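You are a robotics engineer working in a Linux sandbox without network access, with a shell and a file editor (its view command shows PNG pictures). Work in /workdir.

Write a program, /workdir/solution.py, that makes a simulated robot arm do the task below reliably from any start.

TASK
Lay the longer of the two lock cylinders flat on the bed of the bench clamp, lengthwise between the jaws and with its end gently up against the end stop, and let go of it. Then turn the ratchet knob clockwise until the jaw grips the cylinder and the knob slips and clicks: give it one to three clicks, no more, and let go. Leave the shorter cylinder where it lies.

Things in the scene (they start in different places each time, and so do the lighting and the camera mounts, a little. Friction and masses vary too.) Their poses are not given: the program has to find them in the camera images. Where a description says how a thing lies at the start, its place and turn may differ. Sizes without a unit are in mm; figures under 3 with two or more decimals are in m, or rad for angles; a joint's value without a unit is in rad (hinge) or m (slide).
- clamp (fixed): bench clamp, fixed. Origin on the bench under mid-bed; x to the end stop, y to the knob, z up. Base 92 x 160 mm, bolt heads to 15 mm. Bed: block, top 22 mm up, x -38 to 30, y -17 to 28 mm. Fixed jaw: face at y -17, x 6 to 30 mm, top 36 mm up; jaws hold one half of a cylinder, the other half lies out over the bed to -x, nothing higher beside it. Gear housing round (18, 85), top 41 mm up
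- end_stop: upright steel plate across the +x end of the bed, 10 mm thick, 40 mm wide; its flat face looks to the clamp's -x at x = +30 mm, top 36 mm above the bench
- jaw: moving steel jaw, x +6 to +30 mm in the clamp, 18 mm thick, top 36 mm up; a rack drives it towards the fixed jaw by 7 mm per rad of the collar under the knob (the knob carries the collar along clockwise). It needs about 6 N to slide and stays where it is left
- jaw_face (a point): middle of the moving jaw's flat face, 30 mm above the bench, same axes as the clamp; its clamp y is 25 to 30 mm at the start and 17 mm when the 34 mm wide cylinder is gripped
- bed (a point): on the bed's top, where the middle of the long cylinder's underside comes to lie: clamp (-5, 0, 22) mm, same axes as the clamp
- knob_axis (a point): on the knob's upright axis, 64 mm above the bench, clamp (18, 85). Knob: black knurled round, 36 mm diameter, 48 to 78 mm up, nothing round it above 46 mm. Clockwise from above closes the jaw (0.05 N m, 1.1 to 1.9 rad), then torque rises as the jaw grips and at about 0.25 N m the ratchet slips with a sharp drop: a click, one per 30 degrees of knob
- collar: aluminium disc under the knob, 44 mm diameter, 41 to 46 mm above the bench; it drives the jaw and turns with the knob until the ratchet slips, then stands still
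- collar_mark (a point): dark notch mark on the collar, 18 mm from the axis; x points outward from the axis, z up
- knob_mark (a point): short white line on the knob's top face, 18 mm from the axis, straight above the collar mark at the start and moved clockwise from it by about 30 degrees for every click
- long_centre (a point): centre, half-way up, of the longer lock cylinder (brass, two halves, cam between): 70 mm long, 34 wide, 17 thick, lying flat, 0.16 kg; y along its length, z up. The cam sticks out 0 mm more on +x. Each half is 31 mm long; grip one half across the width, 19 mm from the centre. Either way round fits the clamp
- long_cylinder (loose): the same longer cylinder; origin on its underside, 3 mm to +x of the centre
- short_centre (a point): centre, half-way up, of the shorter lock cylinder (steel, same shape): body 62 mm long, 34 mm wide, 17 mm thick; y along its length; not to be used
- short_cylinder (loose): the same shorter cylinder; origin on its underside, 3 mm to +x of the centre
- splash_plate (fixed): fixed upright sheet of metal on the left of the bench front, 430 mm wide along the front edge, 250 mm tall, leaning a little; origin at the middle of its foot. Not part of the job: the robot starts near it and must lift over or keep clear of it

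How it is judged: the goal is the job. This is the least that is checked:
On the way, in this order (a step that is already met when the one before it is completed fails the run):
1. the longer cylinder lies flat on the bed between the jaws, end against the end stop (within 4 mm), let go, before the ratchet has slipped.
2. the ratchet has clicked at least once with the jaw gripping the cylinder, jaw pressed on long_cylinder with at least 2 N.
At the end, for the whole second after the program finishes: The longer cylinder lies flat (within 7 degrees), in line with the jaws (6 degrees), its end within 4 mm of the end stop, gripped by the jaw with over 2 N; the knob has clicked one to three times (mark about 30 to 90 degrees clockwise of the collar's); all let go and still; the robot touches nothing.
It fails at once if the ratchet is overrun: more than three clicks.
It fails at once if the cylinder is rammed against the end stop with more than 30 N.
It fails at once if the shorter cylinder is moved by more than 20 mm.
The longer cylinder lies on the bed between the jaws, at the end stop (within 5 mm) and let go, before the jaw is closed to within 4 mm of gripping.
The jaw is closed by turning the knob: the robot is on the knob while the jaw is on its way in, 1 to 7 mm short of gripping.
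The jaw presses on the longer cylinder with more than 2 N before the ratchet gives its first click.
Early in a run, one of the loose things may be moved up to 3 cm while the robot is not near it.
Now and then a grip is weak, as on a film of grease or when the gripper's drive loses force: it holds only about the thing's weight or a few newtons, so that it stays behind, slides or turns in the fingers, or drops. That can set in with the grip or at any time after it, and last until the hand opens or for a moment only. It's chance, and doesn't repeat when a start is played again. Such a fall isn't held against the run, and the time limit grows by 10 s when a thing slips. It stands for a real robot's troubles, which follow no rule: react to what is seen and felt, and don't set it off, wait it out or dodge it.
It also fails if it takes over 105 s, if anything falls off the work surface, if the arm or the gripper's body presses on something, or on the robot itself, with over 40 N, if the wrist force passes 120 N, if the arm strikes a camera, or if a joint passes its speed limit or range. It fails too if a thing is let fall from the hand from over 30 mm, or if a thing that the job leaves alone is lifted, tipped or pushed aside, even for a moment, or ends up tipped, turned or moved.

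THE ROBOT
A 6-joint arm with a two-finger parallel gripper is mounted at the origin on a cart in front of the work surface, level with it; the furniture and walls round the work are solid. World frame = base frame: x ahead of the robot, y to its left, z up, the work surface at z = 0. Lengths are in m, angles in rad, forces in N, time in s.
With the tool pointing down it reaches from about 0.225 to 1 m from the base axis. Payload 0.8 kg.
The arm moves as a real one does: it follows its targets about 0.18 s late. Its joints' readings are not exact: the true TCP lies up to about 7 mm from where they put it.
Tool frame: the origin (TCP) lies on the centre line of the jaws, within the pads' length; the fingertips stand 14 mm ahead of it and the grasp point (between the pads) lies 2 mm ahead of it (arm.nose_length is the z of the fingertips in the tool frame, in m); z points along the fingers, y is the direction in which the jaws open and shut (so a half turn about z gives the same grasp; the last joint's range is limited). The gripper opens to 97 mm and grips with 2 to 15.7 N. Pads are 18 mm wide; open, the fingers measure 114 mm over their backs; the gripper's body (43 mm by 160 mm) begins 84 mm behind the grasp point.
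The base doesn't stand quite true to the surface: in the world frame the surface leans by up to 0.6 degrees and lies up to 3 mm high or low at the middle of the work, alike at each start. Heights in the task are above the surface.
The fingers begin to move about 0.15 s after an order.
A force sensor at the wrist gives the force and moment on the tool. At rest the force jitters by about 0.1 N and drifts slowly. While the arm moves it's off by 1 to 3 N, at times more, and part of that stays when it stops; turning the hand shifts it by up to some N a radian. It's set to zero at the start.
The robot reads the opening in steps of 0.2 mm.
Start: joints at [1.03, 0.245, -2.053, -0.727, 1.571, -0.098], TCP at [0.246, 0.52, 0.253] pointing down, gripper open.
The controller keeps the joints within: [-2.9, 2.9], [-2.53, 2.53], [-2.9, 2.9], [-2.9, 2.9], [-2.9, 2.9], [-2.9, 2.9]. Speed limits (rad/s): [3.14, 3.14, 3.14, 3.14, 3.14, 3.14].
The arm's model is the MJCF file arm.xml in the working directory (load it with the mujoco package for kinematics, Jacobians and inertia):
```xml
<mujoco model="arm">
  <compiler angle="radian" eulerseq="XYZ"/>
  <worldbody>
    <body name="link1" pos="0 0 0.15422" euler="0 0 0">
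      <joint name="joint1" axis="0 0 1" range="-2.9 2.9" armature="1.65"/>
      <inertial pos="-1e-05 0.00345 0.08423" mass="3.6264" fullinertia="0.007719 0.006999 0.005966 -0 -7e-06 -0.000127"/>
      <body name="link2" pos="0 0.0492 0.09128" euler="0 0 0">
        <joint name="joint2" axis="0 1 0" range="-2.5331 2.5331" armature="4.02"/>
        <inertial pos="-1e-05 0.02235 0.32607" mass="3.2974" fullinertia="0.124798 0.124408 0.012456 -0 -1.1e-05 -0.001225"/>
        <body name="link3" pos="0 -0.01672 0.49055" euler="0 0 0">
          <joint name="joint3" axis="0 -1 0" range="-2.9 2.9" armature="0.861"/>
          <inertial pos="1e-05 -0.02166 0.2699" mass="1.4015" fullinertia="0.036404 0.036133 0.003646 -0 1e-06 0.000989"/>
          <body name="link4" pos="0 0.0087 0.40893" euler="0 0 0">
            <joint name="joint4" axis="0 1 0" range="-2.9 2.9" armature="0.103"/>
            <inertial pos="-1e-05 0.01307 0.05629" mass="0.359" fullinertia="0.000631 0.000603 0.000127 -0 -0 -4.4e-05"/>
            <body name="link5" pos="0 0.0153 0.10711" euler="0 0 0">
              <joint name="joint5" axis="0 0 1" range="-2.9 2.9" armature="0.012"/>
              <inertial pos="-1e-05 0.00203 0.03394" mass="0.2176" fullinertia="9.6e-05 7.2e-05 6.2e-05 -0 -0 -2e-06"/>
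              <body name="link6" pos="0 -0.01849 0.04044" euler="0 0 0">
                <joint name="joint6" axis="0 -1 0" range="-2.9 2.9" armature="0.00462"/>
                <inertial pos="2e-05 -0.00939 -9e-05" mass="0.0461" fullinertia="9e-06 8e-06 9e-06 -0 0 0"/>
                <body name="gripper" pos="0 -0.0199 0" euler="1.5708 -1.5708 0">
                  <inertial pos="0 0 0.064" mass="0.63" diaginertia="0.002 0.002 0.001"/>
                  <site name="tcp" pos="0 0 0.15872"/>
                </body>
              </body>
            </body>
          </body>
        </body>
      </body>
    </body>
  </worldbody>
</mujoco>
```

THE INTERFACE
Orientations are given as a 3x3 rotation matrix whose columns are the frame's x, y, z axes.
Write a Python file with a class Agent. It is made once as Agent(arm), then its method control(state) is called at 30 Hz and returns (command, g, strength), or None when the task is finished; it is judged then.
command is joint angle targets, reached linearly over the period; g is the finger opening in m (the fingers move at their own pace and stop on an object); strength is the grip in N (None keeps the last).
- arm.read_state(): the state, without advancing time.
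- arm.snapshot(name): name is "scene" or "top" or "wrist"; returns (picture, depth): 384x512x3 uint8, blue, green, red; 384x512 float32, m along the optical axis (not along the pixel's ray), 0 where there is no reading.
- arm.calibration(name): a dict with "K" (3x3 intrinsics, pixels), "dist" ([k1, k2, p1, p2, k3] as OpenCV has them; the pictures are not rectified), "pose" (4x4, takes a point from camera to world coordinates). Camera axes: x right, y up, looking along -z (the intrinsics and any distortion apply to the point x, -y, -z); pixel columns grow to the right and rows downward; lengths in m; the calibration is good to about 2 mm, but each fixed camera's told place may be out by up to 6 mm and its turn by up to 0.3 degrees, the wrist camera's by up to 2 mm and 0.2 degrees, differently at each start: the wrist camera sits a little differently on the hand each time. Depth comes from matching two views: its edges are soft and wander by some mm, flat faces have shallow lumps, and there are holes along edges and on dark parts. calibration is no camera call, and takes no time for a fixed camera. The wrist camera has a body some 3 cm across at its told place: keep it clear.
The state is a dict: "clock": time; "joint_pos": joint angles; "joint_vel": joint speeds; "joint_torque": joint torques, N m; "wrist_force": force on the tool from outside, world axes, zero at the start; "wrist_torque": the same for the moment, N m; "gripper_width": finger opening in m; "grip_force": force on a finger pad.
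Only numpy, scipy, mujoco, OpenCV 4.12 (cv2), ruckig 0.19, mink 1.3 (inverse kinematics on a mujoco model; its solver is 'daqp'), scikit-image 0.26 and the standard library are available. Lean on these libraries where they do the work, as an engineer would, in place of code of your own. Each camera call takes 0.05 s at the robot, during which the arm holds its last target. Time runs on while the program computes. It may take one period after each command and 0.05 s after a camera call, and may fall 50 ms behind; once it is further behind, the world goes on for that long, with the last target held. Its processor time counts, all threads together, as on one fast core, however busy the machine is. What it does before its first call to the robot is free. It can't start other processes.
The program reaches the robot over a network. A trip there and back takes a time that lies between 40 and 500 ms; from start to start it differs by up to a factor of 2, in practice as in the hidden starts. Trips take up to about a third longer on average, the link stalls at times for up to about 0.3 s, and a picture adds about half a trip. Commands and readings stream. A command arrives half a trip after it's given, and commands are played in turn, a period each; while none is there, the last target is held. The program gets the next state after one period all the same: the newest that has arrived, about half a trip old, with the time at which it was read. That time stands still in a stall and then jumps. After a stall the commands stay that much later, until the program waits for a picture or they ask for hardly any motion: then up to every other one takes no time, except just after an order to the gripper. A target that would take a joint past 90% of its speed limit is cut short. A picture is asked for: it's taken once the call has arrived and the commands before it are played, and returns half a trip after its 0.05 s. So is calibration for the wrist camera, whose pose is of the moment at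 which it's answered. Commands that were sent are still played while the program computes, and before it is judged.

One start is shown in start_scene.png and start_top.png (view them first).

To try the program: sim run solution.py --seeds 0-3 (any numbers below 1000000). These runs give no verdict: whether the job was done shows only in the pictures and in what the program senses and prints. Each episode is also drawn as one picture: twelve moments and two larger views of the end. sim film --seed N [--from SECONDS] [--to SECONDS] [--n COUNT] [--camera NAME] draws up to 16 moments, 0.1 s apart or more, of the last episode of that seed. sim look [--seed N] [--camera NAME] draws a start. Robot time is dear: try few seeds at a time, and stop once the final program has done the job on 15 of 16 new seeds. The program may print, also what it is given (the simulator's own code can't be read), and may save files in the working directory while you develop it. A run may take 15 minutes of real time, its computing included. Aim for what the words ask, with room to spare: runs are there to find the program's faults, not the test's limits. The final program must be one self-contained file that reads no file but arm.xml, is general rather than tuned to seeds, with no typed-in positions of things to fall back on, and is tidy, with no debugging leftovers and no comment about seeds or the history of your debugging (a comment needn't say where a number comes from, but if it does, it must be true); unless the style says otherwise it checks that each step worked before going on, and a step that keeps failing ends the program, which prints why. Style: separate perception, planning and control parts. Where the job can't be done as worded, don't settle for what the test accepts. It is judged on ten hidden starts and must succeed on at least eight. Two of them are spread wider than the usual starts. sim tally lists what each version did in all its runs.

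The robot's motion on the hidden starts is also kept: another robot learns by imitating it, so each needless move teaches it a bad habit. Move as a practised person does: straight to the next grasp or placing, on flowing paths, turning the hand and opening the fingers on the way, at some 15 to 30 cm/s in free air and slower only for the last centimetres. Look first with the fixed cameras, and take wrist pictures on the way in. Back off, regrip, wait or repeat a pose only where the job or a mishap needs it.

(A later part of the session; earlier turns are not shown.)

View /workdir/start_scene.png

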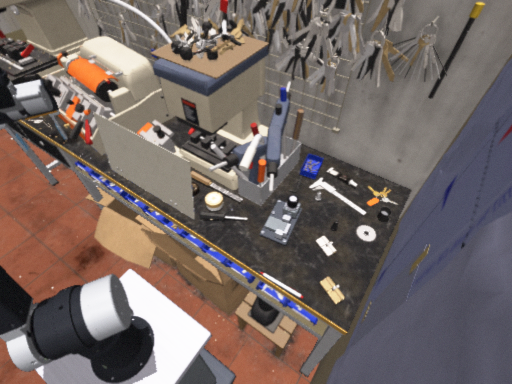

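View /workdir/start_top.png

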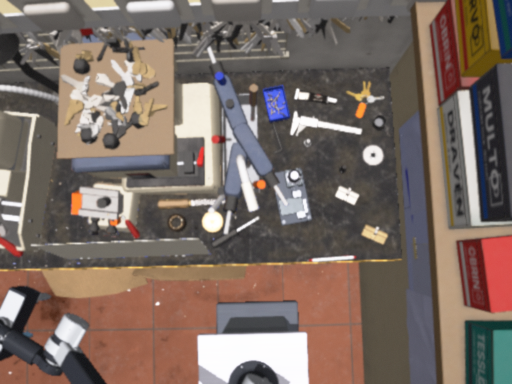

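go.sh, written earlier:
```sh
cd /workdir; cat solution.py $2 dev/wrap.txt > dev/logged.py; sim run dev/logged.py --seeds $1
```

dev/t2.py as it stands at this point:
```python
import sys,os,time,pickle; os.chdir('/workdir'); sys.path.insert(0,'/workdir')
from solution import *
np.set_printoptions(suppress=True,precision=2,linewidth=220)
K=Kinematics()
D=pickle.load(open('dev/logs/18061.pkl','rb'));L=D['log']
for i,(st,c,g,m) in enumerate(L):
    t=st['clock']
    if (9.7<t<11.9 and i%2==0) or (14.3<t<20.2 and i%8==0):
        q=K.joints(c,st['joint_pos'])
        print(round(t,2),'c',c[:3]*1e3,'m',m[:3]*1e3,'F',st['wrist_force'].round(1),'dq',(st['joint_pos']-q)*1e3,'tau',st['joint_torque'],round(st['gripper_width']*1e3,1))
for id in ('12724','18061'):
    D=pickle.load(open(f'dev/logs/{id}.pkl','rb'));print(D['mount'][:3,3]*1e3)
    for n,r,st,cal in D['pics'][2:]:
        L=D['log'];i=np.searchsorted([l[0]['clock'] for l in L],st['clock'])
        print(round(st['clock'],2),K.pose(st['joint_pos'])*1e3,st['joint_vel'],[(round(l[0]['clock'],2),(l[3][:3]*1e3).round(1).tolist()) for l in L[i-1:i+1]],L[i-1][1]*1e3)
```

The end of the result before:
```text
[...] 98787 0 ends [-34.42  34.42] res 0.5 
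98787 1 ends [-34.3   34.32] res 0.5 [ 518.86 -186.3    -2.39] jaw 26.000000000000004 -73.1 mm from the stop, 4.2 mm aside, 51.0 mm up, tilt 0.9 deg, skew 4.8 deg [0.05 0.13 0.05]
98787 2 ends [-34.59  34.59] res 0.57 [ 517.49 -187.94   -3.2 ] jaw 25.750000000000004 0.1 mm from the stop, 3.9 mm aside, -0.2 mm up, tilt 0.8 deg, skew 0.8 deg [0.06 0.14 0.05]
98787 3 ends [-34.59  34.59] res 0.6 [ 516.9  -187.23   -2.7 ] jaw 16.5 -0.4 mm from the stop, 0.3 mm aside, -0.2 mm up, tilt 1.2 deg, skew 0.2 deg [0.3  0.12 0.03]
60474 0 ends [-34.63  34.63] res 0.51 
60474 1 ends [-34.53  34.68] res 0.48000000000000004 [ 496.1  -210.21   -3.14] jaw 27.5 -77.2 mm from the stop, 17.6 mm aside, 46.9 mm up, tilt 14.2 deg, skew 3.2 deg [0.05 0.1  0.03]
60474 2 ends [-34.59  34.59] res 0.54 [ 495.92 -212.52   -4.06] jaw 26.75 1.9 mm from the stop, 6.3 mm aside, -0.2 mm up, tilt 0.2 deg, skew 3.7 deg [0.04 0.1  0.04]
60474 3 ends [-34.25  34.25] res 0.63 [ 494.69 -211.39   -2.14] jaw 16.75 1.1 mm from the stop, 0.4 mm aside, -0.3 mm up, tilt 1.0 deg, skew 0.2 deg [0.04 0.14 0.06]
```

```bash
cd /workdir; python - <<'E'
import pickle,numpy as np
np.set_printoptions(suppress=True,precision=1,linewidth=200)
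for id in ('60474','12724'):
  L=pickle.load(open(f'dev/logs/{id}.pkl','rb'))['log']
  for st,c,g,m in L[::2]:
    if 6.3<st['clock']<(8.3 if id=='60474' else 6.9): print(round(st['clock'],2),c[:3]*1e3,m[:3]*1e3,st['wrist_force'],round(st['gripper_width']*1e3,1),round(st['grip_force'],1))
E
cat > dev/fault.txt <<'E'

_B=Agent
class Agent(_B):
    """dev only: fault chosen from the start's camera pose"""
    def __init__(s,arm):
        super().__init__(arm); s.mode=MODES[int(abs(arm.calibration('top')['pose'][0,3])*1e7%1e5)]; s.n=0; s.phase=None; s.t=0; s.done=set(); print('mode',s.mode)
    def control(s,st):
        r=super().control(st)
        if r is None: return r
        q,g,f=r; names=[];gen=s.steps
        while gen is not None and hasattr(gen,'gi_code'): names.append(gen.gi_code.co_name); gen=gen.gi_yieldfrom
        for i,(name,t0,t1,kind) in enumerate(s.mode):
            key=(i,)
            if name in names and key not in s.__dict__.setdefault('st',{}): s.st[key]=s.n
            if key in s.st and key not in s.done:
                t=(s.n-s.st[key])/30
                if t>t1 or g>0.01: s.done.add(key)
                elif t>t0:
                    if kind=='open': g=0.042
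                    else: f=kind
        s.n+=1
        return q,g,f
MODES={98787:[('carry',0.7,1.0,'open'),('turn_knob',0.3,9,2)],96328:[('carry',0.2,1.2,2),('turn_knob',1.2,1.8,'open')],60474:[('place',0.35,0.65,'open')],12724:[('carry',0.0,9,2.5)]}
E
sed -i 's/s.mode=MODES\[int(abs(arm.calibration(.top.)\[.pose.\]\[0,3\])\*1e7%1e5)\]/s.mode=MODES[int(abs(arm.calibration("top")["pose"][0,3])*1e7%1e5)]/' dev/fault.txt; bash dev/go.sh 0-3 dev/fault.txt
```

```text
6.35 [ 573.6 -340.4   13. ] [ 575.5 -343.8   35.7] [-0.1  1.6 -0.3] 56.0 0.0
6.4 [ 573.6 -340.4   13. ] [ 575.1 -343.3   28.7] [-0.5 -0.5 -0.7] 56.0 0.0
6.47 [ 573.6 -340.4   13. ] [ 574.3 -342.3   20.7] [ 0.3  0.5 -0.1] 56.0 0.0
6.55 [ 573.6 -340.4   13. ] [ 573.9 -341.6   16.3] [ 0.5 -0.3 -0.4] 56.0 0.0
6.61 [ 573.6 -340.4   13. ] [ 574.  -341.4   15. ] [-1.  -0.2  1.9] 56.0 1.3
6.67 [ 573.6 -340.4   13. ] [ 574.4 -341.5   14.8] [-0.8  0.   2.5] 56.0 1.3
6.72 [ 573.6 -340.4   13. ] [ 574.6 -341.4   14.9] [0.6 0.1 1.5] 52.9 0.9
6.8 [ 573.6 -340.4   13. ] [ 574.5 -341.1   14.5] [ 1.   0.1 -0.1] 43.5 0.0
6.88 [ 573.6 -340.4   13. ] [ 573.9 -340.7   13.7] [ 0.1 -0.1  4. ] 33.5 15.8
6.94 [ 573.6 -340.4   13. ] [ 573.9 -340.7   13.7] [-0.4  0.2  3. ] 33.5 15.7
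7.0 [ 573.6 -340.4   13.6] [ 573.9 -340.7   13.7] [-0.4  0.2  3. ] 33.5 15.7
7.08 [ 573.6 -340.4   15.7] [ 573.9 -340.7   13.7] [-0.5  0.3  3.1] 33.5 15.7
7.15 [ 573.6 -340.4   20.4] [ 574.  -340.6   13.7] [-0.5  0.2  3.1] 33.5 15.7
7.2 [ 573.5 -340.3   28.2] [ 573.9 -340.7   13.7] [-0.4  0.1  3.1] 33.5 15.7
7.27 [ 573.  -339.8   39. ] [ 573.9 -340.6   13.7] [-0.4  0.2  3.1] 33.5 15.7
7.35 [ 571.  -337.9   52.7] [ 573.9 -340.7   13.7] [-0.4  0.2  3.1] 33.5 15.7
7.41 [ 565.5 -332.5   66.8] [ 573.9 -340.7   13.7] [ 0.6 -0.6  3.6] 33.5 15.7
7.47 [ 555.7 -323.    77.5] [ 573.2 -340.1   13.8] [ 1.  -0.8  0. ] 33.5 15.7
7.54 [ 543.9 -311.4   83.8] [ 570.7 -338.4   16.5] [-0.3  0.1 -2.7] 33.5 15.7
7.61 [ 532.  -299.9   87.1] [ 570.  -337.8   25. ] [ 0.5 -0.8 -1.1] 33.5 15.7
7.67 [ 521.3 -289.4   88.8] [ 569.5 -337.3   37.6] [ 1.4 -1.2 -1.5] 33.5 15.7
7.74 [ 512.6 -280.9   89.6] [ 566.9 -334.3   51.3] [ 0.8 -1.1 -2.2] 33.5 15.7
7.81 [ 506.1 -274.5   89.9] [ 561.  -328.3   63.7] [-0.9 -1.5 -0.4] 33.5 15.7
7.88 [ 501.7 -270.3   90. ] [ 550.4 -317.9   73.8] [-0.7 -1.9 -0.5] 33.5 15.7
7.95 [ 499.5 -268.1   90. ] [ 539.6 -307.3   79.6] [-1.2 -0.8 -1.4] 33.5 15.7
8.02 [ 498.7 -267.3   90. ] [ 529.  -297.    83.1] [-0.1  0.3 -1.6] 32.8 15.7
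8.07 [ 498.6 -267.2   90. ] [ 520.4 -288.6   84.9] [-1.   0.8 -0.2] 32.8 15.7
8.13 [ 498.6 -267.2   90. ] [ 513.1 -281.6   85.9] [-0.3  0.3 -0.9] 32.8 15.7
8.21 [ 498.6 -267.2   90. ] [ 506.  -274.7   86.6] [-0.9  0.2 -1.9] 32.8 15.7
8.28 [ 498.6 -267.2   90. ] [ 501.7 -270.5   87.3] [-0.8  0.1 -1.6] 32.8 15.7
6.32 [ 448.7 -328.6   14. ] [ 447.5 -329.5   16.1] [-0.3  0.  -0.7] 56.0 0.0
6.36 [ 448.7 -328.6   14. ] [ 447.8 -329.4   15.3] [-0.1  0.3 -0.8] 56.0 0.0
6.45 [ 448.7 -328.6   14. ] [ 448.4 -329.2   14.8] [-0.2 -0.2 -0.2] 55.0 0.0
6.52 [ 448.7 -328.6   14. ] [ 448.7 -329.1   14.8] [-0.4 -0.1 -0.2] 47.9 0.0
6.58 [ 448.7 -328.6   14. ] [ 448.8 -329.    14.7] [-0.3  0.2  0. ] 38.8 0.0
6.65 [ 448.7 -328.6   14. ] [ 448.9 -329.    14.7] [-0.3  0.2  0.7] 33.5 15.7
6.72 [ 448.7 -328.6   14. ] [ 448.9 -328.9   14.6] [-1.2  0.4  1.8] 33.5 15.7
6.78 [ 448.7 -328.6   14.6] [ 448.9 -328.9   14.6] [-1.2  0.5  2.5] 33.5 15.7
6.85 [ 448.7 -328.6   16.7] [ 448.9 -329.    14.6] [-1.5  0.6  3.2] 33.5 15.7
seed 0: ran (2.24 s, 0.33 s of it while the program computed)
  peaks (forces smoothed over 0.04 s; joint_speed as a share of its limit): {'wrist_N': 0.01, 'joint_speed': 0.0}
  printed:
    mode [('carry', 0.7, 1.0, 'open'), ('turn_knob', 0.3, 9, 2)]
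    log 98787
    Traceback (most recent call last):
      File "/workdir/dev/logged.py", line 1128, in control
        try: r=super().control(st)
               ~~~~~~~~~~~~~~~^^^^
      File "/workdir/dev/logged.py", line 1105, in control
        if key in s.st and key not in s.done:
                  ^^^^
    AttributeError: 'Agent' object has no attribute 'st'. Did you mean: 't'?
seed 1: ran (2.17 s, 0.28 s of it while the program computed)
  peaks (forces smoothed over 0.04 s; joint_speed as a share of its limit): {'wrist_N': 0.01, 'joint_speed': 0.0}
  printed:
    mode [('carry', 0.2, 1.2, 2), ('turn_knob', 1.2, 1.8, 'open')]
    log 96328
    Traceback (most recent call last):
      File "/workdir/dev/logged.py", line 1128, in control
        try: r=super().control(st)
               ~~~~~~~~~~~~~~~^^^^
      File "/workdir/dev/logged.py", line 1105, in control
        if key in s.st and key not in s.done:
                  ^^^^
    AttributeError: 'Agent' object has no attribute 'st'. Did you mean: 't'?
seed 2: ran (2.23 s, 0.19 s of it while the program computed)
  peaks (forces smoothed over 0.04 s; joint_speed as a share of its limit): {'wrist_N': 0.01, 'joint_speed': 0.0}
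  printed:
    mode [('place', 0.35, 0.65, 'open')]
    log 60474
    Traceback (most recent call last):
      File "/workdir/dev/logged.py", line 1128, in control
        try: r=super().control(st)
               ~~~~~~~~~~~~~~~^^^^
      File "/workdir/dev/logged.py", line 1105, in control
        if key in s.st and key not in s.done:
                  ^^^^
    AttributeError: 'Agent' object has no attribute 'st'. Did you mean: 't'?
seed 3: ran (2.53 s, 0.44 s of it while the program computed)
  peaks (forces smoothed over 0.04 s; joint_speed as a share of its limit): {'wrist_N': 0.01, 'joint_speed': 0.0}
  printed:
    mode [('carry', 0.0, 9, 2.5)]
    log 12724
    Traceback (most recent call last):
      File "/workdir/dev/logged.py", line 1128, in control
        try: r=super().control(st)
               ~~~~~~~~~~~~~~~^^^^
      File "/workdir/dev/logged.py", line 1105, in control
        if key in s.st and key not in s.done:
                  ^^^^
    AttributeError: 'Agent' object has no attribute 'st'. Did you mean: 't'?
4 run
```

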